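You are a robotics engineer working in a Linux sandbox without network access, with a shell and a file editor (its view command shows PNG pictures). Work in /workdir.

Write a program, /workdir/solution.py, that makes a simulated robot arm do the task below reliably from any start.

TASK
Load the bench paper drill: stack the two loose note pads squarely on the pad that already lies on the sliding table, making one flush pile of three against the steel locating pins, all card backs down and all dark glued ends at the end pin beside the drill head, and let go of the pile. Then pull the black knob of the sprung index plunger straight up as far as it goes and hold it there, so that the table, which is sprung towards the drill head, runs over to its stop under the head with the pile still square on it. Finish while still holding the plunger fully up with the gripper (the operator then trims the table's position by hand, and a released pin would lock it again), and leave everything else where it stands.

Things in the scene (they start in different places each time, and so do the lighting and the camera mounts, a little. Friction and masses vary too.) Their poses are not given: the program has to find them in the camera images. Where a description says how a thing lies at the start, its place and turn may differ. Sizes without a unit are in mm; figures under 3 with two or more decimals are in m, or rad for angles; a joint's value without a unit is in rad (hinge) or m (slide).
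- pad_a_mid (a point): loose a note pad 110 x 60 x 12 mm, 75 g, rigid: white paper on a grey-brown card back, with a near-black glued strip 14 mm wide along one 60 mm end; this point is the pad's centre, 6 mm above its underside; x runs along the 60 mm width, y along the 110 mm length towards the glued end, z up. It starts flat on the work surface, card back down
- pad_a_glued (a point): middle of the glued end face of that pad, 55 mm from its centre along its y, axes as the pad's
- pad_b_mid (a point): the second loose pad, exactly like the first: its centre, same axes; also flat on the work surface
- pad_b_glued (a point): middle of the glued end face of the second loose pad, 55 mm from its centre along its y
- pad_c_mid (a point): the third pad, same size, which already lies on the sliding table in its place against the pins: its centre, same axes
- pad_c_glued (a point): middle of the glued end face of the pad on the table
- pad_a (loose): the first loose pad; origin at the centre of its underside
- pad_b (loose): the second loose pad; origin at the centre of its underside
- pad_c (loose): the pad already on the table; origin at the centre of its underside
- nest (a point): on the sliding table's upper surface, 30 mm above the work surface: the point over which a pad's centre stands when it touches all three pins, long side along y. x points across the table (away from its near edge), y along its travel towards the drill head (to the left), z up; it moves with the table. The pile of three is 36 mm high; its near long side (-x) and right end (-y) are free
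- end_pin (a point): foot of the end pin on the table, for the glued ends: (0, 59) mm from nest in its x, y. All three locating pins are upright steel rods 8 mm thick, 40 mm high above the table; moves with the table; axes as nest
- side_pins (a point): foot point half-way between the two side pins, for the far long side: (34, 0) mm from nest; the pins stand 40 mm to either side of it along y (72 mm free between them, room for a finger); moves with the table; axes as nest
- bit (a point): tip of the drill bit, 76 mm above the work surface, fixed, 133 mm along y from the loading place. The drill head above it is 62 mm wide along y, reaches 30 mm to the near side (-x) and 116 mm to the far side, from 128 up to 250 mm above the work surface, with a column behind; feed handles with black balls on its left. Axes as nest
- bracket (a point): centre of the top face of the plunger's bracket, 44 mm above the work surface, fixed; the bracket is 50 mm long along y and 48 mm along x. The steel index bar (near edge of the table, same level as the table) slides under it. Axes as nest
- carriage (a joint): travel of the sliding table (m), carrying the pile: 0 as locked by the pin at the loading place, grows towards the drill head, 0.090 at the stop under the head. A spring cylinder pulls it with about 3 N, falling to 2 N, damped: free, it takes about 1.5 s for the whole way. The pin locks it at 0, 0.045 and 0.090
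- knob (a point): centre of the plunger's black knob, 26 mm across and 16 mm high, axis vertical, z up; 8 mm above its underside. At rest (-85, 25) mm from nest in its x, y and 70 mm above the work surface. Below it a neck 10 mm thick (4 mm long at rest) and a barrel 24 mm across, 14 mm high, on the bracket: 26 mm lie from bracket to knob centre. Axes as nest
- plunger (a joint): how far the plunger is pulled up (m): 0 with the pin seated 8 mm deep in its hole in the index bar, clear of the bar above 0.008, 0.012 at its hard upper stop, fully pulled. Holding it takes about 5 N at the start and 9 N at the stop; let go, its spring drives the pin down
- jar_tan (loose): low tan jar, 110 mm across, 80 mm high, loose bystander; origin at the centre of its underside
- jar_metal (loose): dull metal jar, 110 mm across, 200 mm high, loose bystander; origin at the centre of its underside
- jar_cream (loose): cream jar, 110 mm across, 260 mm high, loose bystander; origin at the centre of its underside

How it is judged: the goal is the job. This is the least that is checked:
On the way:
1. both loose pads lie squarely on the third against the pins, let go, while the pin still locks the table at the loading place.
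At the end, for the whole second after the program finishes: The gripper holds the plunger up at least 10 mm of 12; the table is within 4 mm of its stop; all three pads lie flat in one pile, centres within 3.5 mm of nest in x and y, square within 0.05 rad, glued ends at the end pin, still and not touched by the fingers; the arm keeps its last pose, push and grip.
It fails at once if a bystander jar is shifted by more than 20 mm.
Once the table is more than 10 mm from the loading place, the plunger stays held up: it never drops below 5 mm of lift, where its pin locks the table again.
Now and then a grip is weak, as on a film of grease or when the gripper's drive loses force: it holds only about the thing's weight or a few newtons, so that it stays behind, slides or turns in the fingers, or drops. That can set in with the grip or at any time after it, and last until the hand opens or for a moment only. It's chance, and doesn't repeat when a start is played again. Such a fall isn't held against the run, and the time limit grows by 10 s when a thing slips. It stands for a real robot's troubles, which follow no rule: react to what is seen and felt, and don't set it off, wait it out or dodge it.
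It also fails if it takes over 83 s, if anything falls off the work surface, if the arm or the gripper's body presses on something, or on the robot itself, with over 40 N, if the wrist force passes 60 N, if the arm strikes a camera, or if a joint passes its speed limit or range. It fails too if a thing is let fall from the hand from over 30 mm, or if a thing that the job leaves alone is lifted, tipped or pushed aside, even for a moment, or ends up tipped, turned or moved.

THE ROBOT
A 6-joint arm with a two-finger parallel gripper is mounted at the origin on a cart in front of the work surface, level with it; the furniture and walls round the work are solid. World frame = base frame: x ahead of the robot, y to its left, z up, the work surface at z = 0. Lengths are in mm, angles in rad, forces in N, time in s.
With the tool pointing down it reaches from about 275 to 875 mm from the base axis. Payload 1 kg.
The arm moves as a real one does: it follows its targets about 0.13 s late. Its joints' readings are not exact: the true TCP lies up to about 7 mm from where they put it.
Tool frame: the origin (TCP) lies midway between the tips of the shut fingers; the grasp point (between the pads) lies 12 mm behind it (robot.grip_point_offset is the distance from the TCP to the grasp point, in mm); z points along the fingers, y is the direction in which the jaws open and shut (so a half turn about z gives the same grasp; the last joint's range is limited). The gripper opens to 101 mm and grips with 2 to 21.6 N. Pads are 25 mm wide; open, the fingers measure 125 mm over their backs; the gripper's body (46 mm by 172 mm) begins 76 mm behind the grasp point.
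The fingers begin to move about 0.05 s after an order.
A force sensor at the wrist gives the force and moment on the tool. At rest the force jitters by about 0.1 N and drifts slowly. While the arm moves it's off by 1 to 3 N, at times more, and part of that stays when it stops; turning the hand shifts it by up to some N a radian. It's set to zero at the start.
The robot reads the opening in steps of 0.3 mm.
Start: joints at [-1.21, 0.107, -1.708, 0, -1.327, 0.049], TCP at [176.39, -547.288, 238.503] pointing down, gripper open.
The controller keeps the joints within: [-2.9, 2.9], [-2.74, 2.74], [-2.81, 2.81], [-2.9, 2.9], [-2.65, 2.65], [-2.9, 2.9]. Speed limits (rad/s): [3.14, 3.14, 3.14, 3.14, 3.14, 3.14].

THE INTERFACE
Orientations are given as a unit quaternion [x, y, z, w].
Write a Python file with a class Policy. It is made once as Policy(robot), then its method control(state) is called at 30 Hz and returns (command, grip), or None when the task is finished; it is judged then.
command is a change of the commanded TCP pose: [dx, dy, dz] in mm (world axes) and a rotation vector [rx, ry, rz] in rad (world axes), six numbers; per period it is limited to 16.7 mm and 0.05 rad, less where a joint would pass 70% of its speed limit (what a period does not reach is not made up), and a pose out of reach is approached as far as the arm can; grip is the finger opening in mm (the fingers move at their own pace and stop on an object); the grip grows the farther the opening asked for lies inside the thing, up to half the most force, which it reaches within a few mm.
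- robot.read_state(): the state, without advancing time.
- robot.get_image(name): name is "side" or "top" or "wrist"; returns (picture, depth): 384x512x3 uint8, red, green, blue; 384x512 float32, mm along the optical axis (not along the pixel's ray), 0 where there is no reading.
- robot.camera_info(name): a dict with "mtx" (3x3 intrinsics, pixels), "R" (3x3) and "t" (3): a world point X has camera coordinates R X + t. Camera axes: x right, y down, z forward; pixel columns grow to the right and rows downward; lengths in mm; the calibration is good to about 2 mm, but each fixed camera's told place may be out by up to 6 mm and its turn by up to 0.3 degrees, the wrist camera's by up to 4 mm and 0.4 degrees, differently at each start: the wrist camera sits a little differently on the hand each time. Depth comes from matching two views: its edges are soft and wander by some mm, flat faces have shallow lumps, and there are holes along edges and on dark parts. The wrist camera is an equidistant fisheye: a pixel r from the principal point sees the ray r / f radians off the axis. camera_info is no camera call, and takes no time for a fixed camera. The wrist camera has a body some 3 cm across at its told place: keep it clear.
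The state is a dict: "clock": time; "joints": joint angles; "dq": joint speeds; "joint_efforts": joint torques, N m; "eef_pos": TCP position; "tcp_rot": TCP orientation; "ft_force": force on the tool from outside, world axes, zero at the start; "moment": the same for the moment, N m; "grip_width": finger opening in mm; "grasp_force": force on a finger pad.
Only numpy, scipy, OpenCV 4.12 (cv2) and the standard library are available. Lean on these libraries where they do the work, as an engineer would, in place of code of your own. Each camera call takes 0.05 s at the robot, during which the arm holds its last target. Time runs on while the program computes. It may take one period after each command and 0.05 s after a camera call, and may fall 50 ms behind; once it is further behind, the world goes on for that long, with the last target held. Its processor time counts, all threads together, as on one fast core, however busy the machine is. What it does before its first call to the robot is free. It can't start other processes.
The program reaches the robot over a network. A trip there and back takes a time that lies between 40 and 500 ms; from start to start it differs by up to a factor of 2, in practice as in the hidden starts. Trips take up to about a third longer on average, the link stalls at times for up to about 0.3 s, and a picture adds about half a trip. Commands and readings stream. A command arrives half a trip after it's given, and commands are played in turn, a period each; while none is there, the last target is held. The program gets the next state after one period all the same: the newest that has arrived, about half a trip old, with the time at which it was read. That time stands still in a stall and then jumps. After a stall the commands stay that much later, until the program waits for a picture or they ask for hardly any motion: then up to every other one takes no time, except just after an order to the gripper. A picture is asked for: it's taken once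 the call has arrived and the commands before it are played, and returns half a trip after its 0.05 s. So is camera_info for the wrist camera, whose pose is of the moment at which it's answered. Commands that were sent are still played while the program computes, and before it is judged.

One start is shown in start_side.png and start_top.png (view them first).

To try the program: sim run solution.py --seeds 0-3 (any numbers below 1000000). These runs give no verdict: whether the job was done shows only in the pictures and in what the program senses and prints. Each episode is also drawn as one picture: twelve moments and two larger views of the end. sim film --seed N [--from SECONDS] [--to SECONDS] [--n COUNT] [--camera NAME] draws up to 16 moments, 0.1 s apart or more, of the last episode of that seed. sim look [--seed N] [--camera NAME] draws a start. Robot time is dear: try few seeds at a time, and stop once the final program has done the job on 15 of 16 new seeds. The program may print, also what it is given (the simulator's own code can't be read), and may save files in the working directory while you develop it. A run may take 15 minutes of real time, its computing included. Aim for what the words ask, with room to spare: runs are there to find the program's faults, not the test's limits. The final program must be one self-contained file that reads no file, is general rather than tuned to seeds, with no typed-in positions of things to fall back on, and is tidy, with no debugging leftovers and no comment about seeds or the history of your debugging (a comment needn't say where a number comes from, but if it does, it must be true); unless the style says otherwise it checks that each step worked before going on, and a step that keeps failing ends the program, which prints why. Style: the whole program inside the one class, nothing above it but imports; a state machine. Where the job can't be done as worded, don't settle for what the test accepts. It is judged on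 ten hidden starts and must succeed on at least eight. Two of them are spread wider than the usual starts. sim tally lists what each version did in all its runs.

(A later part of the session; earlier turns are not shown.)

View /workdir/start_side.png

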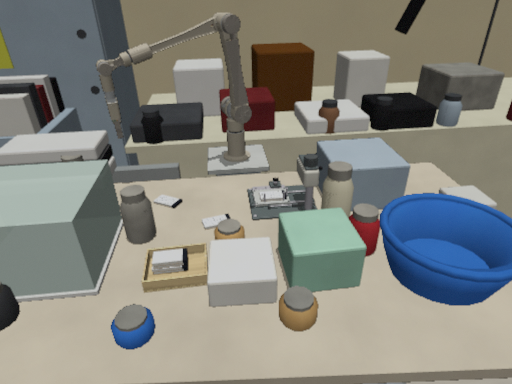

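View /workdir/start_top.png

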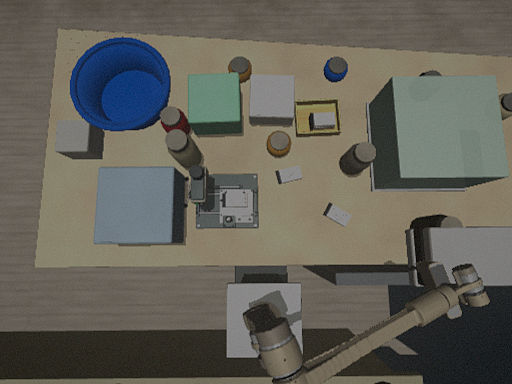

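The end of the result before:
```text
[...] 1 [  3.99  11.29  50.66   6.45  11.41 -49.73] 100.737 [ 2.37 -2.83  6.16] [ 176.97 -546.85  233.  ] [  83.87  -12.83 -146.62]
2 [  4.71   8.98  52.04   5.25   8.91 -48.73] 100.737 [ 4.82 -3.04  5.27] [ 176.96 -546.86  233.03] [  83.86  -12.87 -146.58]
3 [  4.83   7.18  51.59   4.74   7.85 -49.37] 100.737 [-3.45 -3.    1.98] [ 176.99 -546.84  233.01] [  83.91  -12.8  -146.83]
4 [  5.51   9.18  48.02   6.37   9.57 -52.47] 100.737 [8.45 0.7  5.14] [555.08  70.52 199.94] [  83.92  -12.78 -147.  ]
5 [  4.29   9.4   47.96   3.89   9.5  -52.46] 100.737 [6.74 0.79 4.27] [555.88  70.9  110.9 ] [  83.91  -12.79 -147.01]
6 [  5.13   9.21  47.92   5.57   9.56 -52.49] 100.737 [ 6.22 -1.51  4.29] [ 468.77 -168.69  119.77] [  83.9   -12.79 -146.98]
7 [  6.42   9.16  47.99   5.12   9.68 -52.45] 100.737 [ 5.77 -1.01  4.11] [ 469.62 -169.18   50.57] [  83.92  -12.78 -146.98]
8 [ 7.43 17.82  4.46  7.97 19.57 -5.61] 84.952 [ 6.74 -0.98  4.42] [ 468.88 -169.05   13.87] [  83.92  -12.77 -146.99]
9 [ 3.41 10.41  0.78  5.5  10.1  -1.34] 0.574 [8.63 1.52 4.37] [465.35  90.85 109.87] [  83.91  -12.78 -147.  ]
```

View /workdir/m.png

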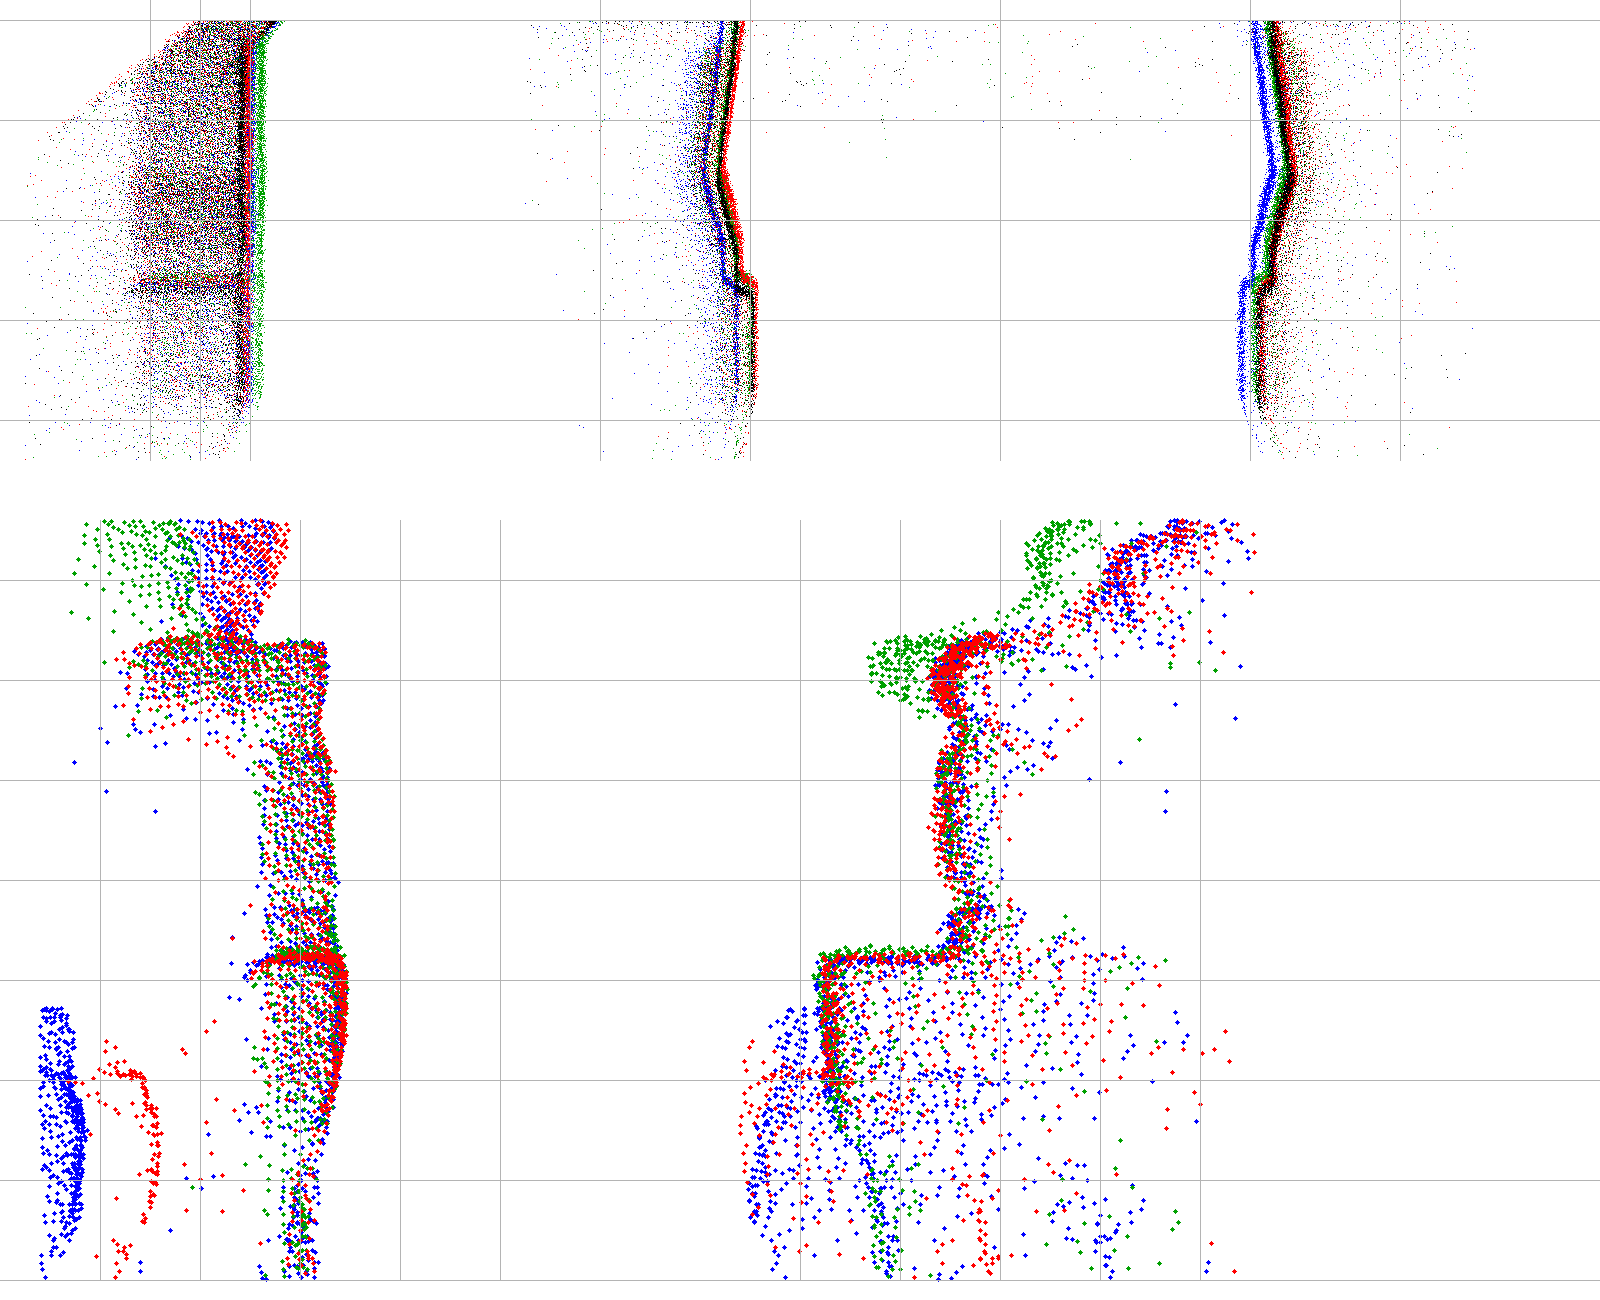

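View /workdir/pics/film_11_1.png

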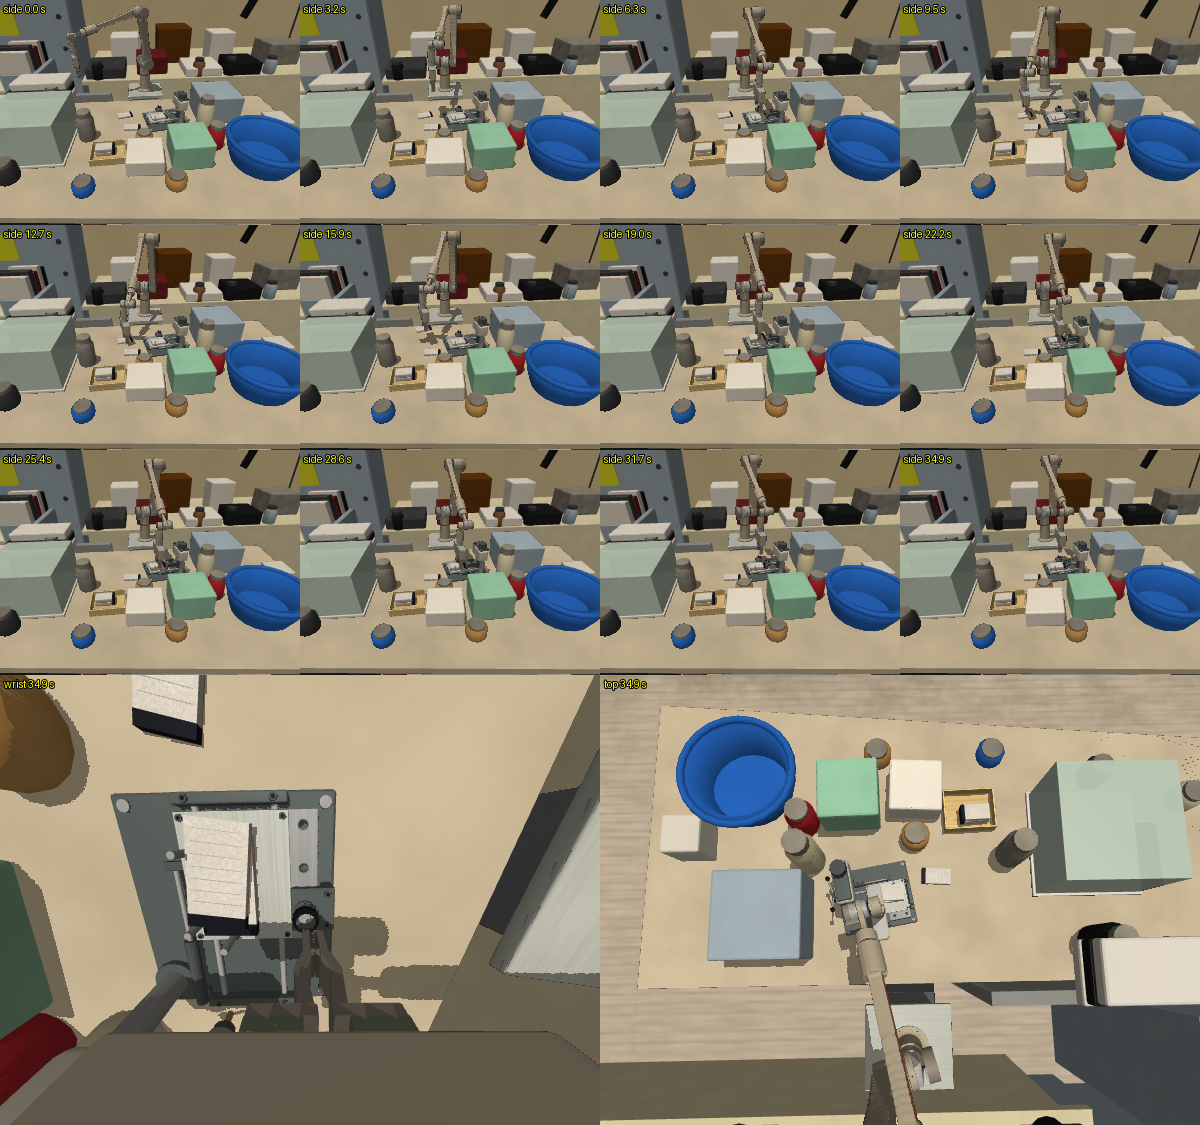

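```bash
cd /workdir; cat > solution.py <<'E'
from collections import deque
from itertools import product
from types import SimpleNamespace

import cv2
import numpy as np
from scipy.spatial.transform import Rotation


class Policy:
    """Loads the paper drill with two note pads, then holds its index plunger up.

    A state machine: each state is a generator that yields one command per period
    and returns the next state. Poses are 4x4 matrices; units are mm, rad, N and s.
    A pad's frame has the task's axes, with its origin in the middle of the top face.
    """

    RATE = 30
    MAX_TRIES = 4

    # The job
    PAD_THICK = 12.0
    PAD_WIDTH = 60.0
    PIN_HEIGHT = 40.0
    KNOB = (-85.0, 25.0, 40.0)      # its centre, from the nest
    KNOB_WIDTH = 26.0
    STROKE = 12.0
    TRAVEL = 90.0

    # The hand. Boxes are (x0, x1, y0, y1, z0, z1) in the tool frame.
    FINGERS = (-13, 13, -65, 65, -88, 0)
    BODY = (-23, 23, -88, 88, -160, -86)
    WRIST = (-33, 33, -33, 33, -280, -160)
    CAMERA = (64, 104, -33, 7, -167, -127)
    HELD_PAD = (-65, 65, -32, 32, -10, 4)
    FINGER_FRONT_X = 9.3            # where the fingers' faces towards the camera appear
    FINGER_STEP_Z = -27.0           # where the upper edges of their pads appear
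    FORCE_LIMIT = 20.0

    # How it is done
    WIDE_OPEN = 101.0
    PAD_OPEN = 76.0
    KNOB_OPEN = 44.0
    TIP_DEPTH = 9.5                 # fingertips below the top of a gripped pad
    PIN_GAP = 4.0                   # kept from the pins while a pad is lowered
    HOVER = 3.5                     # kept above the pile while it is moved to the pins
    MAP_ORIGIN = np.array([270.0, -700.0])
    MAP_SHAPE = (170, 310)
    CELL = 4.0
    MARGINS = (4, 8, 12, 16, 20, 24)

    class Failure(Exception):
        """A step cannot be done; the message says why."""

    def __init__(self, robot):
        self.robot = robot
        self.state = None
        self.fresh = True           # whether this period brought a new reading
        self.forces = deque(maxlen=3)
        self.target = None          # the commanded TCP pose
        self.syncs = 0
        self.grip = self.WIDE_OPEN
        self.tries = {}
        self.mount_error = None     # of the wrist camera, in the tool frame
        self.obstacles = None       # height maps, one grown by each of MARGINS
        self.map_shift = np.zeros(2)
        self.nest = None
        self.stacked = 1
        self.waiting = []           # loose pads not yet handled
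        self.pad = None             # where the pad being handled last lay
        self.hold = None            # the tool's pose in that pad's frame
        self.unloaded = None        # force reading before the knob is gripped
        self.running = self.survey()

    def control(self, state):
        self.fresh = self.state is None or state["clock"] > self.state["clock"]
        self.state = state
        if self.fresh:
            self.forces.append(state["ft_force"])
        if self.target is None:
            self.target = self.tcp()
        while True:
            try:
                return next(self.running), self.grip
            except StopIteration as finished:
                if finished.value is None:
                    return None
                self.running = finished.value()
            except self.Failure as reason:
                print(f"Giving up: {reason}")
                return None

    def retry(self, trouble, state):
        """Names the state that deals with a trouble, unless it keeps coming back."""
        self.tries[trouble] = self.tries.get(trouble, 0) + 1
        if self.tries[trouble] >= self.MAX_TRIES:
            raise self.Failure(f"{trouble}, {self.MAX_TRIES} times")
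        print(f"{self.state['clock']:.1f} s: {trouble}")
        return state

    # ------------------------------------------------------------------ states

    def survey(self):
        """Finds the drill, the loose pads and the obstacles with the top camera."""
        view = self.top_view()
        self.nest, self.waiting = self.find_layout(view)
        if self.nest is None or len(self.waiting) < 2:
            yield from self.wait(0.2)
            return self.retry("the drill and two loose pads were not seen", self.survey)
        self.obstacles = self.height_maps(view)
        return self.measure_nest

    def measure_nest(self):
        """Takes the nest's exact pose from the pad that lies in it."""
        yield from self.travel(self.pile_viewpoint())
        view = yield from self.look()
        pad = self.find_pad(view, self.pile_top(), 35)
        if pad is None:
            return self.retry("the pad on the table was not seen", self.measure_nest)
        nest = pad @ self.pose(z=-self.PAD_THICK)
        self.map_shift = (nest - self.nest)[:2, 3]
        self.nest = nest
        self.waiting = [self.pose(*self.map_shift) @ pad for pad in self.waiting]
        return self.next_job

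    def next_job(self):
        """Turns to the next loose pad, or to the knob when there is none."""
        yield from self.wait(0)
        self.tries.clear()
        if not self.waiting:
            return self.grip_knob
        self.pad = self.waiting.pop(0)
        return self.pick

    def pick(self):
        """Measures the pad from close by and grips it across its width."""
        self.grip = self.WIDE_OPEN
        yield from self.travel(self.pose(z=70) @ self.pad @ self.plan_hold())
        view = yield from self.look()
        pad = self.find_pad(view, self.pad, 40)
        if pad is None:
            return self.retry("the pad is not where it was", self.search)
        self.pad = self.levelled(pad) if self.tilt(pad) < 0.04 else pad
        self.hold = self.plan_hold(view)
        grasp = self.pad @ self.hold
        self.grip = self.PAD_OPEN
        yield from self.travel(self.pad @ self.pose(z=20) @ self.hold)
        if not (yield from self.move(grasp, speed=35, guard=6)):
            yield from self.move(self.pose(z=2) @ self.tcp())
        yield from self.settle()
        if (yield from self.close_on(self.PAD_WIDTH)):
            return self.lift
        yield from self.release(self.PAD_OPEN)
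        return self.retry("no firm grip on the pad", self.pick)

    def lift(self):
        """Raises the pad a little and checks that it came along as it was gripped."""
        yield from self.move(self.pose(z=20) @ self.target, speed=50)
        view = yield from self.look()
        hold = self.find_hold(view)
        if hold is None or self.slipped(hold):
            return self.retry("the pad slipped when lifted", self.put_back)
        self.hold = hold
        return self.carry

    def carry(self):
        """Brings the pad over the nest and measures again how it sits in the hand."""
        over = self.nest @ self.pose(-self.PIN_GAP, -self.PIN_GAP,
                                     self.PIN_HEIGHT + self.PAD_THICK + 10)
        yield from self.travel(over @ self.hold, loaded=True)
        view = yield from self.look()
        if not self.holding(self.PAD_WIDTH):
            return self.retry("the pad was dropped", self.search)
        hold = self.find_hold(view)
        if hold is None or self.tilt(hold @ np.linalg.inv(self.hold)) > 0.15:
            return self.retry("the pad turned in the fingers", self.put_back)
        self.hold = hold
        return self.seat

    def put_back(self):
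        """Lays a badly held pad down where it came from, to grip it anew."""
        if self.holding(self.PAD_WIDTH):
            grasp = self.pad @ self.hold
            yield from self.travel(self.pose(z=20) @ grasp, loaded=True, headroom=50)
            if self.holding(self.PAD_WIDTH):
                yield from self.move(grasp, speed=20, guard=8)
                yield from self.settle()
        yield from self.release(self.PAD_OPEN)
        return self.pick

    def search(self):
        """Looks for a lost pad: under the hand, round the nest, and where it last lay."""
        self.grip = self.WIDE_OPEN
        for spot in (self.target, self.nest, self.pad):
            above = self.pose(*spot[:2, 3], 150, yaw=self.yaw(self.nest))
            yield from self.travel(above @ self.hand(y=30))
            view = yield from self.look()
            for pad in self.find_pads(view, spot, 260):
                known = [self.pile_top(), *self.waiting]
                if pad[2, 3] < 100 and not any(self.same_pad(pad, other) for other in known):
                    self.pad = pad
                    return self.pick
        raise self.Failure("the lost pad was not found lying where it can be gripped")

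    def seat(self):
        """Lowers the pad beside the pins, feels for them and for the pile, and lets go."""
        place = self.pile_top() @ self.pose(z=self.PAD_THICK)
        beside = place @ self.pose(-self.PIN_GAP, -self.PIN_GAP, self.HOVER) @ self.hold
        if not (yield from self.move(beside, speed=35, guard=4)):
            return self.retry("the pad met something above the pile", self.carry)
        yield from self.settle()
        across, along, up = self.nest[:3, :3].T
        for direction, gap in ((across, self.PIN_GAP), (along, self.PIN_GAP), (-up, self.HOVER)):
            if self.holding(self.PAD_WIDTH):
                yield from self.touch(direction, gap + 4, force=0.9)
        yield from self.wait(0.2)
        yield from self.release(self.PAD_OPEN)
        self.pad = place
        return self.check_pile

    def check_pile(self):
        """Checks that the pad lies square against the pins and that the pile is flush."""
        self.grip = self.WIDE_OPEN
        yield from self.travel(self.pile_viewpoint())
        view = yield from self.look()
        place = self.pile_top() @ self.pose(z=self.PAD_THICK)
        pad = self.find_pad(view, place, 45)
        if pad is None or self.same_pad(pad, self.pile_top()):
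            return self.retry("the pad is not on the pile", self.search)
        error = np.linalg.inv(place) @ pad
        shift, turn = np.abs(error[:2, 3]).max(), abs(self.yaw(error))
        if shift > 12 or turn > 0.2 or abs(error[2, 3]) > 4 or self.tilt(error) > 0.05:
            self.pad = pad
            return self.retry("the pad lies badly on the pile", self.pick)
        if shift > 2 or turn > 0.03 or not self.flush(view):
            return self.retry("the pile is not flush", self.square_up)
        self.stacked += 1
        return self.next_job

    def square_up(self):
        """Pushes the whole pile against the side pins, then against the end pin."""
        across, along, _ = self.nest[:3, :3].T
        for opening, x, y, direction in ((self.WIDE_OPEN, 3, 0, across), (20, 0, -85, along)):
            start = self.nest @ self.hand(x, y, 4)
            above = self.pose(z=self.PIN_HEIGHT + 8) @ start
            self.grip = opening
            yield from self.move(above)
            yield from self.settle()
            if (yield from self.move(start, speed=50, guard=5)):
                yield from self.settle()
                yield from self.touch(direction, 26, force=3.5, speed=10)
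                yield from self.move(self.pose(*(-5 * direction)) @ self.target)
            yield from self.move(above)
        return self.check_pile

    def grip_knob(self):
        """Grips the knob over its whole height, with the jaws across the table's travel."""
        x, y, z = self.KNOB
        grasp = self.levelled(self.nest @ self.pose(x, y, z)) @ self.hand(z=-10)
        self.grip = self.KNOB_OPEN
        yield from self.move(self.pose(z=28) @ grasp)
        yield from self.settle()
        if not (yield from self.move(grasp, speed=40, guard=6)):
            return self.retry("the fingers met something above the knob", self.grip_knob)
        yield from self.settle()
        self.unloaded = self.force()
        if (yield from self.close_on(self.KNOB_WIDTH)):
            return self.pull
        yield from self.release(self.KNOB_OPEN)
        return self.retry("no firm grip on the knob", self.grip_knob)

    def pull(self):
        z0 = self.tcp()[2, 3]
        c0 = self.target[2, 3]
        for i in range(130):
            f = self.force() - self.unloaded
            if i % 2 == 0:
                print(self.state["clock"], round(self.target[2, 3] - c0, 2), round(self.tcp()[2, 3] - z0, 2), f.round(2), self.state["grip_width"], round(self.state["grasp_force"], 1))
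            up = 0.25 if -f[2] < 12 and self.target[2, 3] - c0 < 19 else 0
            yield self.step_to(self.pose(z=up) @ self.target)
        print(self.table_travel(self.wrist_view()))
        return None

    # ------------------------------------------------------------------ motion

    def tcp(self):
        pose = self.pose(*self.state["eef_pos"])
        pose[:3, :3] = Rotation.from_quat(self.state["tcp_rot"]).as_matrix()
        return pose

    def force(self):
        return np.mean(self.forces, axis=0)

    def holding(self, width):
        return abs(self.state["grip_width"] - width) < 4

    def step_to(self, pose):
        """The command that takes the target to a pose close by."""
        command = self.difference(self.target, pose)
        self.target = pose
        return command

    def wait(self, seconds):
        for _ in range(round(seconds * self.RATE)):
            yield np.zeros(6)

    def wait_for(self, condition, timeout, readings=3):
        """Waits until a condition has held for some readings in a row; says if it did."""
        count = 0
        end = self.state["clock"] + timeout
        while count < readings and self.state["clock"] < end:
            yield np.zeros(6)
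            if self.fresh:
                count = count + 1 if condition() else 0
        return count >= readings

    def settle(self):
        def at_rest():
            lag = np.linalg.norm((self.tcp() - self.target)[:3, 3])
            return lag < (2 if self.syncs else 10) and np.abs(self.state["dq"]).max() < 0.02

        yield from self.wait(0.2)
        yield from self.wait_for(at_rest, 1.0)

    def move(self, goal, speed=220, guard=None, loaded=False):
        """Moves smoothly in a straight line and says whether it got there. It stops if the
        force changes by more than guard or, when loaded, if the pad leaves the hand."""
        change = self.difference(self.target, goal)
        distance, angle = np.linalg.norm(change[:3]), np.linalg.norm(change[3:])
        seconds = max(distance / speed, np.sqrt(distance / 250), angle / 0.9, np.sqrt(angle), 0.2)
        phases = np.linspace(0, np.pi, int(seconds * self.RATE) + 2)[1:]
        before = self.force()
        for pose in self.between(self.target, goal, (1 - np.cos(phases)) / 2):
            while guard and not self.fresh:
                yield np.zeros(6)
            push = np.linalg.norm(self.force() - before)
            if push > (guard or self.FORCE_LIMIT):
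                for back in self.between(self.target, self.tcp(), np.linspace(0.2, 1, 5)):
                    yield self.step_to(back)
                if guard:
                    return False
                raise self.Failure(f"the hand ran into something with {push:.0f} N")
            if loaded and not self.holding(self.PAD_WIDTH):
                return False
            yield self.step_to(pose)
        return True

    def travel(self, goal, loaded=False, headroom=15):
        """Goes to a pose, rising over whatever stands in between."""
        change = self.difference(self.target, goal)
        route = [goal]
        if np.linalg.norm(change[:2]) > 25 or np.linalg.norm(change[3:]) > 0.35:
            ends = [self.pose(z=-end[2, 3]) @ end for end in (self.target, goal)]
            path = self.between(*ends, np.linspace(0, 1, 30))
            parts = [self.FINGERS, self.BODY, self.WRIST, self.CAMERA] + [self.HELD_PAD] * loaded
            height = headroom + max(self.intrusion(part, path)[-2] for part in parts)
            if goal[2, 3] < height:
                route.insert(0, self.pose(z=height) @ ends[1])
            if self.target[2, 3] < height:
                route.insert(0, self.pose(z=height) @ ends[0])
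        for pose in route:
            if not (yield from self.move(pose, loaded=loaded)):
                return

    def touch(self, direction, reach, force, speed=6):
        """Creeps on until something resists, at most by reach, then takes the load off."""
        before = self.force()

        def resisted():
            return (before - self.force()) @ direction > force

        while reach > 0 and not resisted():
            step = speed / self.RATE if self.fresh else 0
            reach -= step
            yield self.step_to(self.pose(*(step * direction)) @ self.target)
        if not resisted():
            yield from self.wait_for(resisted, 0.3, readings=1)
        lead = (self.target - self.tcp())[:3, 3] @ direction
        yield self.step_to(self.pose(*(-(lead + 0.2) * direction)) @ self.target)
        yield from self.wait(0.35)

    def close_on(self, width):
        """Shuts the fingers and says whether they hold a thing of that width firmly."""
        self.grip = width - 20
        return (yield from self.wait_for(
            lambda: self.holding(width) and self.state["grasp_force"] > 8, 1.3, readings=4))

    def release(self, opening):
        """Opens the fingers gently and draws them up."""
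        for self.grip in np.linspace(self.state["grip_width"] - 3, opening, 10).clip(0):
            yield np.zeros(6)
        yield from self.wait_for(lambda: self.state["grip_width"] > opening - 3, 1.2, readings=1)
        yield from self.move(self.pose(z=20) @ self.target)

    # ---------------------------------------------------------------- planning

    def pile_top(self):
        return self.nest @ self.pose(z=self.stacked * self.PAD_THICK)

    def pile_viewpoint(self):
        return self.levelled(self.nest) @ self.hand(z=80)

    def intrusion(self, box, poses):
        """How far a part of the hand dips below the obstacles' tops, for each margin."""
        axes = [np.linspace(a, b, int((b - a) / 16) + 2) for a, b in np.reshape(box, (3, 2))]
        local = np.stack(np.meshgrid(*axes), -1).reshape(-1, 3)
        points = np.concatenate([self.apply(pose, local) for pose in poses])
        inside, (rows, cols) = self.map_cells(points[:, :2] - self.map_shift)
        return (self.obstacles[:, rows, cols] - points[inside, 2]).max(axis=1, initial=-np.inf)

    def plan_hold(self, view=None):
        """Chooses the tool's pose on the pad: upright and central if there is room, else
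        leaning, off centre or turned about, so that the hand is clear here and at the drill."""
        place = self.pile_top() @ self.pose(z=self.PAD_THICK)
        around = np.empty((0, 3))
        if view is not None:
            around = self.apply(np.linalg.inv(self.pad), view.points[view.valid])
            side = np.abs(around[:, 0])
            around = around[(side > 36) & (side < 53) & (around[:, 2] > 2 - self.TIP_DEPTH)
                            & (around[:, 2] < 35) & view.solid[view.valid]]
        azimuth = np.arctan2(self.pad[1, 3], self.pad[0, 3])
        options = []
        for turned, lean, offset in product((0, 1), (0, 0.08, 0.16, 0.24), (0, 8, -8, 16, -16)):
            hold = self.hand(0, offset, 10 * lean - self.TIP_DEPTH, turned * np.pi, lean)
            options.append((25 * turned + 40 * lean + 0.8 * abs(offset), offset, hold))
        best, lowest = None, np.inf
        for cost, offset, hold in sorted(options, key=lambda option: option[0]):
            last_joint = self.yaw(self.pose(yaw=-azimuth) @ self.pad @ hold)
            if cost >= lowest or abs(last_joint) > 2.6:
                continue
            for part in (self.BODY, self.WRIST, self.CAMERA):
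                for pad in (self.pad, place):
                    cost += self.intrusion(part, [pad @ hold]).clip(0, 10).sum()
            cost += min(0.5 * np.sum(np.abs(around[:, 1] - offset) < 15), 60)
            if cost < lowest:
                best, lowest = hold, cost
        return best

    def slipped(self, hold):
        change = self.hold @ np.linalg.inv(hold)
        return self.tilt(change) > 0.08 or change[2, 3] < -3.5

    def same_pad(self, pad, other):
        offset = (pad - other)[:3, 3]
        return np.linalg.norm(offset[:2]) < 25 and abs(offset[2]) < 8 and self.tilt(pad) < 0.06

    # -------------------------------------------------------------- perception

    def make_view(self, camera, picture, depth, fisheye):
        """Bundles a camera's calibration, its log colours and a world point per pixel."""
        for _ in range(2):
            share = cv2.blur((depth > 0).astype(np.float32), (5, 5))
            filling = cv2.blur(depth, (5, 5)) / np.maximum(share, 1e-3) * (share > 0.2)
            depth = np.where(depth > 0, depth, filling)
        mtx, rot, shift = (np.array(camera[key], float) for key in ("mtx", "R", "t"))
        rays = (np.indices(depth.shape)[::-1].transpose(1, 2, 0) - mtx[:2, 2]) / mtx[0, 0]
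        if fisheye:
            angle = np.hypot(rays[..., :1], rays[..., 1:]) + 1e-9
            rays *= np.tan(angle) / angle
        points = (np.dstack([rays * depth[..., None], depth]) - shift) @ rot
        spread = cv2.morphologyEx(depth, cv2.MORPH_GRADIENT, np.ones((3, 3), np.uint8))
        return SimpleNamespace(mtx=mtx, rot=rot, shift=shift, fisheye=fisheye, valid=depth > 0,
                               solid=spread < 0.03 * depth, points=points.astype(np.float32),
                               colour=np.log(picture.astype(np.float32) + 5))

    def top_view(self):
        """The mean of three top pictures, with heights counted from the work surface."""
        pictures, depths = map(np.array, zip(*(self.robot.get_image("top") for _ in range(3))))
        depth = (depths.sum(0) / np.maximum((depths > 0).sum(0), 1)).astype(np.float32)
        view = self.make_view(self.robot.camera_info("top"), pictures.mean(0), depth, False)
        points = view.points[view.valid]
        points = points[self.map_cells(points[:, :2])[0] & (np.abs(points[:, 2]) < 25)]
        surface = self.fit_plane(points[np.abs(points[:, 2] - np.median(points[:, 2])) < 8], 5)
        view.points[..., 2] = (view.points - surface[:3, 3]) @ surface[:3, 2]
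        return view

    def wrist_view(self):
        """A wrist picture, corrected for how the camera really sits on the hand."""
        picture, depth = self.robot.get_image("wrist")
        view = self.make_view(self.robot.camera_info("wrist"), picture, depth, True)
        if self.mount_error is None:
            self.mount_error = self.find_mount_error(view)
        error = self.tcp()[:3, :3] @ self.mount_error
        view.points -= error.astype(np.float32)
        view.shift += view.rot @ error
        return view

    def look(self):
        """Comes to rest in free space and takes a wrist picture. Commands are relative, so
        the target kept here is also matched to the arm's mean resting pose."""
        yield from self.settle()
        self.syncs += 1
        self.target = self.between(self.target, self.tcp(), [1 / self.syncs])[0]
        view = self.wrist_view()
        yield np.zeros(6)
        return view

    def find_mount_error(self, view):
        """How far the open fingers appear from where they are, in the tool frame."""
        x, y, z = self.apply(np.linalg.inv(self.tcp()), view.points[view.solid]).T
        half = self.state["grip_width"] / 2
        fingers = (np.abs(x) < 20) & (np.abs(np.abs(y) - half) < 20) & (z > -70) & (z < -6)
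        if fingers.sum() < 500:
            raise self.Failure("the wrist camera does not see the fingers")
        x, y, z = x[fingers], y[fingers], z[fingers]
        dx = np.percentile(x, 75) - self.FINGER_FRONT_X
        inner = np.abs(x - dx) < 6
        pads = inner & (z > -21)
        left, right = np.median(y[pads & (y > 0)]), np.median(y[pads & (y < 0)])
        dy = (left + right) / 2
        near_step = inner & (np.abs(z - self.FINGER_STEP_Z) < 10)
        recessed = np.abs(y[near_step] - dy) > (left - right) / 2 + 1.2
        dz = np.quantile(z[near_step], recessed.mean()) - self.FINGER_STEP_Z
        return np.clip([dx, dy, dz], -5, 5)

    def rectify(self, view, plane, xs, ys):
        """The view on a grid in a pose's xy plane: heights over the plane, and log colours."""
        grid = np.stack(np.meshgrid(xs, ys, [0.0], indexing="ij"), -1)[:, :, 0]
        seen = self.apply(plane, grid) @ view.rot.T + view.shift
        off_axis = np.hypot(seen[..., :1], seen[..., 1:2]) + 1e-9
        scale = np.arctan2(off_axis, seen[..., 2:]) / off_axis if view.fisheye else 1 / seen[..., 2:]
        pixels = (seen[..., :2] * scale * view.mtx[0, 0] + view.mtx[:2, 2]).astype(np.float32)
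        points = cv2.remap(view.points, pixels, None, cv2.INTER_LINEAR, borderValue=(0, 0, 1e4))
        colour = cv2.remap(view.colour, pixels, None, cv2.INTER_LINEAR,
                           borderMode=cv2.BORDER_REPLICATE)
        return (points - plane[:3, 3]) @ plane[:3, 2], colour

    def match(self, cells, score):
        """Tries a template at the marked cells of a grid, in every direction. score gets a
        function giving an image's mean over a box (x0, x1, y0, y1) of the template.
        Returns (score, pose from the grid's corner) for the distinct best fits, best first."""
        rows, cols = np.nonzero(cells)
        yaws = np.linspace(-np.pi, np.pi, 72, endpoint=False)
        border = 50

        def mean(image, x0, x1, y0, y1):
            xs, ys = (np.linspace(a, b, int((b - a) / 14) + 2) for a, b in ((x0, x1), (y0, y1)))
            spots = np.outer((xs[:, None] + 1j * ys).ravel(), np.exp(1j * yaws)) / self.CELL
            image = np.pad(image.astype(np.float32), border, mode="edge")
            steps = (np.rint(spots.real) * image.shape[1] + np.rint(spots.imag)).astype(int)
            centres = ((rows + border) * image.shape[1] + cols + border)[:, None]
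            return sum(image.take(centres + step) for step in steps) / len(steps)

        scores = score(mean)
        best = scores.max(axis=1)
        fits = []
        while len(fits) < 3 and np.any(best > 0):
            i = best.argmax()
            fits.append((best[i], self.pose(rows[i] * self.CELL, cols[i] * self.CELL,
                                            yaw=yaws[scores[i].argmax()])))
            best[np.hypot(rows - rows[i], cols - cols[i]) * self.CELL < 55] = 0
        return fits

    @staticmethod
    def face_score(mean, level, colour):
        """A pad's top face, up to 1.6: level all over, and darker on the glued strip."""
        grey = colour.mean(axis=2)
        contrast = mean(grey, -24, 24, 20, 34) - mean(grey, -24, 24, 46, 50)
        return mean(level, -26, 26, -51, 51) + 0.6 * contrast.clip(-1, 1)

    @staticmethod
    def rim_score(mean, lower):
        """The share of a pad's surroundings that lies lower than its face."""
        boxes = ((36, 42, -48, 48), (-42, -36, -48, 48), (-26, 26, 61, 67), (-26, 26, -67, -61))
        return sum(mean(lower, *box) for box in boxes) / len(boxes)

    def find_layout(self, view):
        """Rough poses of the nest and the loose pads, from the top view."""
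        xs, ys = (np.arange(n) * self.CELL for n in self.MAP_SHAPE)

        def layer(z, tolerance):
            height, colour = self.rectify(view, self.pose(*self.MAP_ORIGIN, z), xs, ys)
            return np.exp(-0.5 * (height / tolerance).clip(-6, 6) ** 2), colour

        (pile, pile_colour), (loose, loose_colour) = layer(42, 5), layer(12, 4)
        bench, table, knob, head = (layer(*at)[0] for at in ((0, 4), (30, 5), (70, 12), (245, 20)))
        drills = self.match(cv2.blur(pile, (9, 9)) > 0.6, lambda mean: (
            self.face_score(mean, pile, pile_colour) + mean(table, -58, -38, -50, 50)
            + mean(head, -22, 80, 110, 156) + 0.5 * mean(knob, -91, -79, 19, 31)))
        pads = self.match(cv2.blur(loose, (9, 9)) > 0.55, lambda mean: (
            self.face_score(mean, loose, loose_colour) + self.rim_score(mean, bench)))
        if not drills or drills[0][0] < 2.5:
            return None, []
        nest = self.pose(*self.MAP_ORIGIN, 30) @ drills[0][1]
        pads = [self.pose(*self.MAP_ORIGIN, 12) @ pad for score, pad in pads[:2] if score > 1.85]
        return nest, sorted(pads, key=lambda pad: np.linalg.norm((pad - nest)[:2, 3]))

    def map_cells(self, xy):
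        """Which of the points lie on the map, and those points' rows and columns."""
        cells = np.rint((xy - self.MAP_ORIGIN) / self.CELL).astype(int)
        inside = np.all((cells >= 0) & (cells < self.MAP_SHAPE), axis=1)
        return inside, tuple(cells[inside].T)

    def height_maps(self, view):
        points = view.points[view.valid]
        inside, cells = self.map_cells(points[:, :2])
        heights = np.zeros(self.MAP_SHAPE, np.float32)
        np.maximum.at(heights, cells, points[inside, 2])
        sizes = [2 * round(margin / self.CELL) + 1 for margin in self.MARGINS]
        return np.array([cv2.dilate(heights, cv2.getStructuringElement(cv2.MORPH_ELLIPSE, (n, n)))
                         for n in sizes])

    def flat_faces(self, view, near, radius):
        """Planes of the upward faces in a wrist view that come within radius of a pose."""
        points = cv2.GaussianBlur(view.points, (0, 0), 2)[::2, ::2]
        normals = np.cross(*np.gradient(points, axis=(0, 1)))
        normals /= np.linalg.norm(normals, axis=2, keepdims=True) + 1e-9
        even = np.linalg.norm(cv2.blur(normals, (3, 3)), axis=2) > 0.99
        flat = even & (normals[..., 2] > 0.65) & view.valid[::2, ::2]
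        _, labels, stats, _ = cv2.connectedComponentsWithStats(flat.astype(np.uint8), connectivity=4)
        for label in 1 + np.flatnonzero(stats[1:, cv2.CC_STAT_AREA] > 250):
            face = points[labels == label]
            if np.linalg.norm(face[:, :2] - near[:2, 3], axis=1).min() < radius:
                yield self.fit_plane(face, 1.0), face

    def find_pads(self, view, near, radius):
        """Exact poses of the pads in a wrist view within radius of a pose, nearest first."""
        pads = []
        for plane, face in self.flat_faces(view, near, radius):
            spots = self.apply(np.linalg.inv(plane), face)[:, :2]
            xs, ys = (np.arange(max(a, -300) - 50, min(b, 300) + 50, self.CELL)
                      for a, b in zip(spots.min(axis=0), spots.max(axis=0)))
            height, colour = self.rectify(view, plane, xs, ys)
            level = np.abs(height) < 3
            room = cv2.distanceTransform(cv2.medianBlur(level.astype(np.uint8), 3), cv2.DIST_L2, 3)
            raised = cv2.blur((height < -5).astype(np.float32), (25, 25)) > 0.1
            centres = raised & (np.abs(room * self.CELL - 33) < 11)
            for score, fit in self.match(centres, lambda mean: (
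                    self.face_score(mean, level, colour) + self.rim_score(mean, ~level))):
                if score > 2.2:
                    pads.append(self.fit_outline(view, plane @ self.pose(xs[0], ys[0]) @ fit))
        pads = [pad for pad in pads if np.linalg.norm((pad - near)[:2, 3]) < radius]
        return sorted(pads, key=lambda pad: np.linalg.norm((pad - near)[:3, 3]))

    def find_pad(self, view, near, radius):
        return next(iter(self.find_pads(view, near, radius)), None)

    def fit_outline(self, view, pad):
        """Refines a pad's pose on the colour and depth edges of its outline and strip."""
        step, reach = 0.25, 20
        xs, ys = np.arange(-42, 42.1, 2 * step), np.arange(-66, 66.1, 2 * step)
        height, colour = self.rectify(view, pad, xs, ys)
        colour = cv2.GaussianBlur(colour, (0, 0), 1)
        level = cv2.GaussianBlur((np.abs(height) < 4).astype(np.float32), (0, 0), 2.5)
        edges = [np.sqrt(np.linalg.norm(np.gradient(colour, axis=axis), axis=2) + 0.01)
                 + np.abs(np.gradient(level, axis=axis)) for axis in (0, 1)]
        shifts = np.arange(-reach, reach + 1) * step
        sides = np.add.outer([-30, 30], 1j * np.arange(-53, 54)).ravel()
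        ends = np.add.outer([-55j, 41j, 55j], np.arange(-27, 28)).ravel()
        lines = (np.add.outer(shifts, sides), np.add.outer(1j * shifts, ends))
        fits = []
        for yaw in np.arange(-0.12, 0.121, 0.004):
            strengths = []
            for image, line in zip(edges, lines):
                spots = (line * np.exp(1j * yaw) - complex(xs[0], ys[0])) / (2 * step)
                strengths.append(cv2.remap(image, spots.imag.astype(np.float32),
                                           spots.real.astype(np.float32), cv2.INTER_LINEAR).sum(1))
            fits.append((sum(s.max() for s in strengths), yaw,
                         *(shifts[s.argmax()] for s in strengths)))
        _, yaw, x, y = max(fits)
        return pad @ self.pose(yaw=yaw) @ self.pose(x, y)

    def find_hold(self, view):
        """The tool's pose in the frame of the pad it holds, or None without a pad."""
        pad = self.find_pad(view, self.tcp(), 40) if self.holding(self.PAD_WIDTH) else None
        if pad is None:
            return None
        hold = np.linalg.inv(pad) @ self.tcp()
        return hold if hold[2, 3] < 2 else None

    def flush(self, view):
        """Whether no lower pad sticks out on the pile's two free sides."""
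        sides = ((np.arange(-34.5, -33, 0.5), np.arange(-52.0, -20)),
                 (np.arange(-34.5, -33, 0.5), np.arange(20.0, 52)),
                 (np.arange(-25.0, 25), np.arange(-59.5, -58, 0.5)))
        for layer, (xs, ys) in product(range(1, self.stacked + 1), sides):
            height, _ = self.rectify(view, self.nest @ self.pose(z=layer * self.PAD_THICK), xs, ys)
            if np.mean(np.abs(height) < 4) > 0.5:
                return False
        return True

    def table_travel(self, view):
        """How far the free end of the pile's top has moved from the loading place."""
        ys = np.arange(-65, 65, 0.5)
        height, _ = self.rectify(view, self.pile_top(), np.arange(-24.0, 25), ys)
        on_pile = np.mean(np.abs(height) < 4, axis=0) > 0.5
        runs = np.convolve(on_pile, np.ones(12), "valid") == 12
        return ys[runs.argmax()] + 55 if runs.any() else None

    # ---------------------------------------------------------------- geometry

    @staticmethod
    def pose(x=0.0, y=0.0, z=0.0, yaw=0.0):
        c, s = np.cos(yaw), np.sin(yaw)
        return np.array([[c, -s, 0, x], [s, c, 0, y], [0, 0, 1, z], [0, 0, 0, 1]])

    def hand(self, x=0.0, y=0.0, z=0.0, yaw=0.0, lean=0.0):
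        """The tool pointing down, jaws along x, camera towards -y, leaning away from it."""
        down = np.eye(4)
        down[:3, :3] = Rotation.from_euler("x", -lean).as_matrix() @ [[0, -1, 0], [-1, 0, 0], [0, 0, -1]]
        return self.pose(x, y, z, yaw) @ down

    @staticmethod
    def apply(pose, points):
        return points @ pose[:3, :3].T + pose[:3, 3]

    @staticmethod
    def yaw(pose):
        return np.arctan2(pose[1, 0], pose[0, 0])

    @staticmethod
    def tilt(pose):
        return np.arccos(np.clip(pose[2, 2], -1, 1))

    def levelled(self, pose):
        return self.pose(*pose[:3, 3], yaw=self.yaw(pose))

    @staticmethod
    def difference(start, goal):
        """The shift and the rotation vector, in world axes, from one pose to another."""
        turn = Rotation.from_matrix(goal[:3, :3] @ start[:3, :3].T)
        return np.r_[(goal - start)[:3, 3], turn.as_rotvec()]

    def between(self, start, goal, shares):
        """The poses at the given shares of the way from one pose to another."""
        changes = np.outer(shares, self.difference(start, goal))
        poses = np.tile(start, (len(changes), 1, 1))
        poses[:, :3, 3] += changes[:, :3]
        poses[:, :3, :3] = Rotation.from_rotvec(changes[:, 3:]).as_matrix() @ start[:3, :3]
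        return poses

    def fit_plane(self, points, tolerance):
        """A pose whose xy plane fits the points, outliers aside, with z upwards."""
        kept = points = points.astype(float)
        for _ in range(3):
            centre = kept.mean(axis=0)
            normal = np.linalg.eigh(np.cov(kept.T))[1][:, 0]
            misses = np.abs((points - centre) @ normal)
            kept = points[misses <= max(tolerance, np.median(misses))]
        plane = self.pose(*centre)
        plane[:3, :3] = Rotation.align_vectors(normal * np.sign(normal[2]), [0, 0, 1])[0].as_matrix()
        return plane
E
cat > t1.py <<'E'
import pickle,glob,time,numpy as np,cv2
cv2.setNumThreads(1)
from solution import Policy
np.set_printoptions(suppress=True,precision=3,linewidth=200)
class R:
    def get_image(s,n): s.i+=1; return s.ims[s.i%len(s.ims)]
    def camera_info(s,n): return s.c
r=R();r.i=0
def f(p,P): return np.r_[P[:3,3],p.yaw(P),P[:2,2]]
for fn in sorted(glob.glob('d/s_*')):
    o=pickle.load(open(fn,'rb'));p=Policy(r);p.state=o['st'];r.ims=[o['top'][0]]+o['top2'];r.c=o['top'][1]
    m=p.match
    def mm(*a):
        x=m(*a);print('  ',[round(float(s),2) for s,_ in x],end='');return x
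    p.match=mm
    t=time.time();v=p.top_view();p.nest,w=p.find_layout(v);p.obstacles=p.height_maps(v);print(fn,time.time()-t,f(p,p.nest))
    for p.pad in w:
        t=time.time();h=p.plan_hold();print('     ',f(p,p.pad)[:4],h[:3,3],h[:3,0],round(time.time()-t,3))
    if 'wrist' in o:
        r.ims=[o['wrist'][0]];r.c=o['wrist'][1];p.wrist_view();print('mount',p.mount_error)
log,im=pickle.load(open('d/p1.pk','rb'))
for k in (0,1,2,4,5):
    r.ims=[im[k][0]];r.c=im[k][1];p.state=im[k][2];p.mount_error=None;p.wrist_view();print(p.mount_error)
for k in (1,2,4,5,7,8,9,10,11,12,13,14):
    r.ims=[im[k][0]];r.c=im[k][1];p.state=im[k][2];t=time.time();v=p.wrist_view();t1=time.time()
    P=p.find_pads(v,p.tcp(),260 if k in(1,4,14) else 40);print(k,t1-t,time.time()-t1)
    for x in P:print('      ',f(p,x),(np.linalg.inv(x)@p.tcp())[:3,3])
E
OMP_NUM_THREADS=1 python3 t1.py
```

```text
   [3.19, 1.54]   [2.35, 2.27, 1.55]d/s_1257.pk 0.16006088256835938 [554.    -12.     30.     -0.087   0.      0.   ]
      [ 646.    -244.      12.      -0.262] [ 0.   0.  -8.7] [ 0.    -0.997  0.08 ] 0.003
      [ 530.    -264.      12.      -0.349] [ 0.   0.  -9.5] [ 0. -1.  0.] 0.002
   [3.13, 1.63]   [2.36, 2.23, 1.44]d/s_2890.pk 0.1435854434967041 [638.    112.     30.     -0.175   0.      0.   ]
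      [ 650.    -244.      12.      -0.175] [ 0.   0.  -8.7] [ 0.    -0.997  0.08 ] 0.003
      [ 386. -324.   12.    0.] [ 0.   0.  -9.5] [ 0. -1.  0.] 0.002
   [3.17, 1.13]   [2.37, 2.32, 1.34]d/s_30532.pk 0.13122868537902832 [606.     44.     30.     -0.262   0.      0.   ]
      [ 526. -148.   12.    0.] [ 0.   0.  -9.5] [ 0. -1.  0.] 0.002
      [ 430.    -312.      12.       0.262] [ 0.   0.  -9.5] [ 0. -1.  0.] 0.002
   [3.06, 1.13]   [2.29, 2.21, 1.51]d/s_36052.pk 0.11817431449890137 [622.     84.     30.     -0.087   0.      0.   ]
      [ 542.    -128.      12.       0.873] [ 0.   0.  -9.5] [ 0. -1.  0.] 0.002
      [ 522.    -292.      12.       0.087] [ 0.   0.  -9.5] [ 0. -1.  0.] 0.002
   [3.1, 1.41]   [2.34, 2.31, 1.47]d/s_39105.pk 0.11763477325439453 [554.     80.     30.      0.175   0.      0.   ]
      [ 630.    -116.      12.      -0.087] [ 0.   0.  -9.5] [ 0. -1.  0.] 0.002
      [ 470.    -168.      12.       0.262] [ 0.   0.  -9.5] [ 0. -1.  0.] 0.002
mount [ 0.459 -2.238 -0.092]
   [3.16]   [2.29, 2.2, 1.66]d/s_40574.pk 0.12728166580200195 [574.  76.  30.   0.   0.   0.]
      [ 634.    -272.      12.       0.349] [ 0.   0.  -7.1] [ 0.    -0.971  0.238] 0.015
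      [ 506.    -344.      12.       0.349] [ 0.   0.  -9.5] [ 0. -1.  0.] 0.003
mount [ 2.461  0.511 -1.45 ]
   [3.21]   [2.37, 2.32, 1.61]d/s_44698.pk 0.16150426864624023 [578.     -8.     30.     -0.262   0.      0.   ]
      [ 410.    -220.      12.      -0.436] [ 0.   0.  -9.5] [ 0. -1.  0.] 0.003
      [ 618.    -308.      12.      -0.262] [ 0.   8.  -7.1] [ 0.    -0.971  0.238] 0.018
mount [-0.128  1.903 -0.64 ]
   [3.15, 1.18]   [2.34, 2.26, 1.57]d/s_50495.pk 0.16275477409362793 [530.     64.     30.     -0.262   0.      0.   ]
      [ 634.    -268.      12.       0.175] [ 0.   0.  -7.1] [ 0.    -0.971  0.238] 0.007
      [ 386.    -336.      12.      -0.087] [ 0.   0.  -9.5] [ 0. -1.  0.] 0.002
mount [-1.354  1.163  1.324]
   [3.2, 1.53]   [2.3, 2.28, 1.6]d/s_52882.pk 0.16141867637634277 [522.    120.     30.     -0.262   0.      0.   ]
      [ 542.    -256.      12.      -1.047] [ 0.   0.  -9.5] [ 0. -1.  0.] 0.003
      [ 354.    -344.      12.       0.349] [ 0.   0.  -9.5] [ 0. -1.  0.] 0.002
   [3.13]   [2.29, 2.21, 1.41]d/s_6322.pk 0.16228294372558594 [598.    108.     30.     -0.087   0.      0.   ]
      [ 678.    -132.      12.       0.873] [ 0.   0.  -9.5] [ 0. -1.  0.] 0.003
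      [ 454.    -200.      12.       0.349] [ 0.   0.  -9.5] [ 0. -1.  0.] 0.002
[ 0.541 -2.152 -0.455]
[ 0.519 -2.251 -0.569]
[ 0.506 -2.297 -0.678]
[ 0.544 -2.249 -0.637]
[ 0.554 -2.209 -0.485]
   [1.65, 1.64, 1.64]   [1.56]   [1.91]   [1.68, 1.63]   [1.91]   [2.57]   [1.97]   [1.34]   [1.67]1 0.016484975814819336 0.08461546897888184
       [557.89   79.428  46.726   0.195  -0.009  -0.003] [ -3.041  -7.951 153.265]
   [1.94]   [2.56]2 0.016713857650756836 0.04243731498718262
       [556.891  79.046  45.743   0.191  -0.008  -0.002] [-1.991 -7.767 65.183]
   [1.86, 1.54, 1.52]   [2.6]   [2.6]4 0.020592212677001953 0.0867307186126709
       [ 471.965 -175.188   15.872    0.27    -0.004    0.   ] [ -0.954   6.992 103.915]
       [ 630.347 -116.218   16.704   -0.032   -0.006    0.001] [-159.205  -57.666  103.988]
   [1.99]   [2.6]5 0.01906752586364746 0.0594792366027832
       [ 471.622 -175.174   15.653    0.274   -0.005    0.   ] [-0.138  6.258 34.924]
   []   [2.6]7 0.017926931381225586 0.05321621894836426
       [ 472.204 -175.223   15.953    0.274   -0.006    0.   ] [-1.537  6.849 -2.063]
   []   [2.58]8 0.016376018524169922 0.05459475517272949
       [ 470.944 -175.914   16.022    0.265   -0.004   -0.   ] [ -0.186   7.288 -10.17 ]
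   [2.58]9 0.018003463745117188 0.03804755210876465
       [ 470.457 -175.419  127.415    0.262    0.013   -0.046] [-0.232  6.693 -8.517]
   [2.54]10 0.018017053604125977 0.038431644439697266
       [556.582  63.412 118.033   0.175   0.007  -0.045] [-0.36   6.728 -8.522]
   [2.54]11 0.02030658721923828 0.0387725830078125
       [549.917  60.562  68.807   0.174   0.005  -0.046] [-0.392  6.715 -8.513]
   [2.6]12 0.019063472747802734 0.03782486915588379
       [562.649  63.912  60.148   0.167   0.006  -0.01 ] [-0.245  6.886 -8.706]
   [2.6]13 0.020421981811523438 0.03833270072937012
       [564.291  65.099  58.652   0.056  -0.008  -0.003] [ 0.237 10.565 54.08 ]
   [1.68, 1.65, 1.64]   []   [1.67, 1.65, 1.5]   [2.02]   [2.6]   [1.84]14 0.018607378005981445 0.07297205924987793
       [563.699  66.54   58.143   0.052  -0.007  -0.002] [-96.375  29.387  52.477]
```

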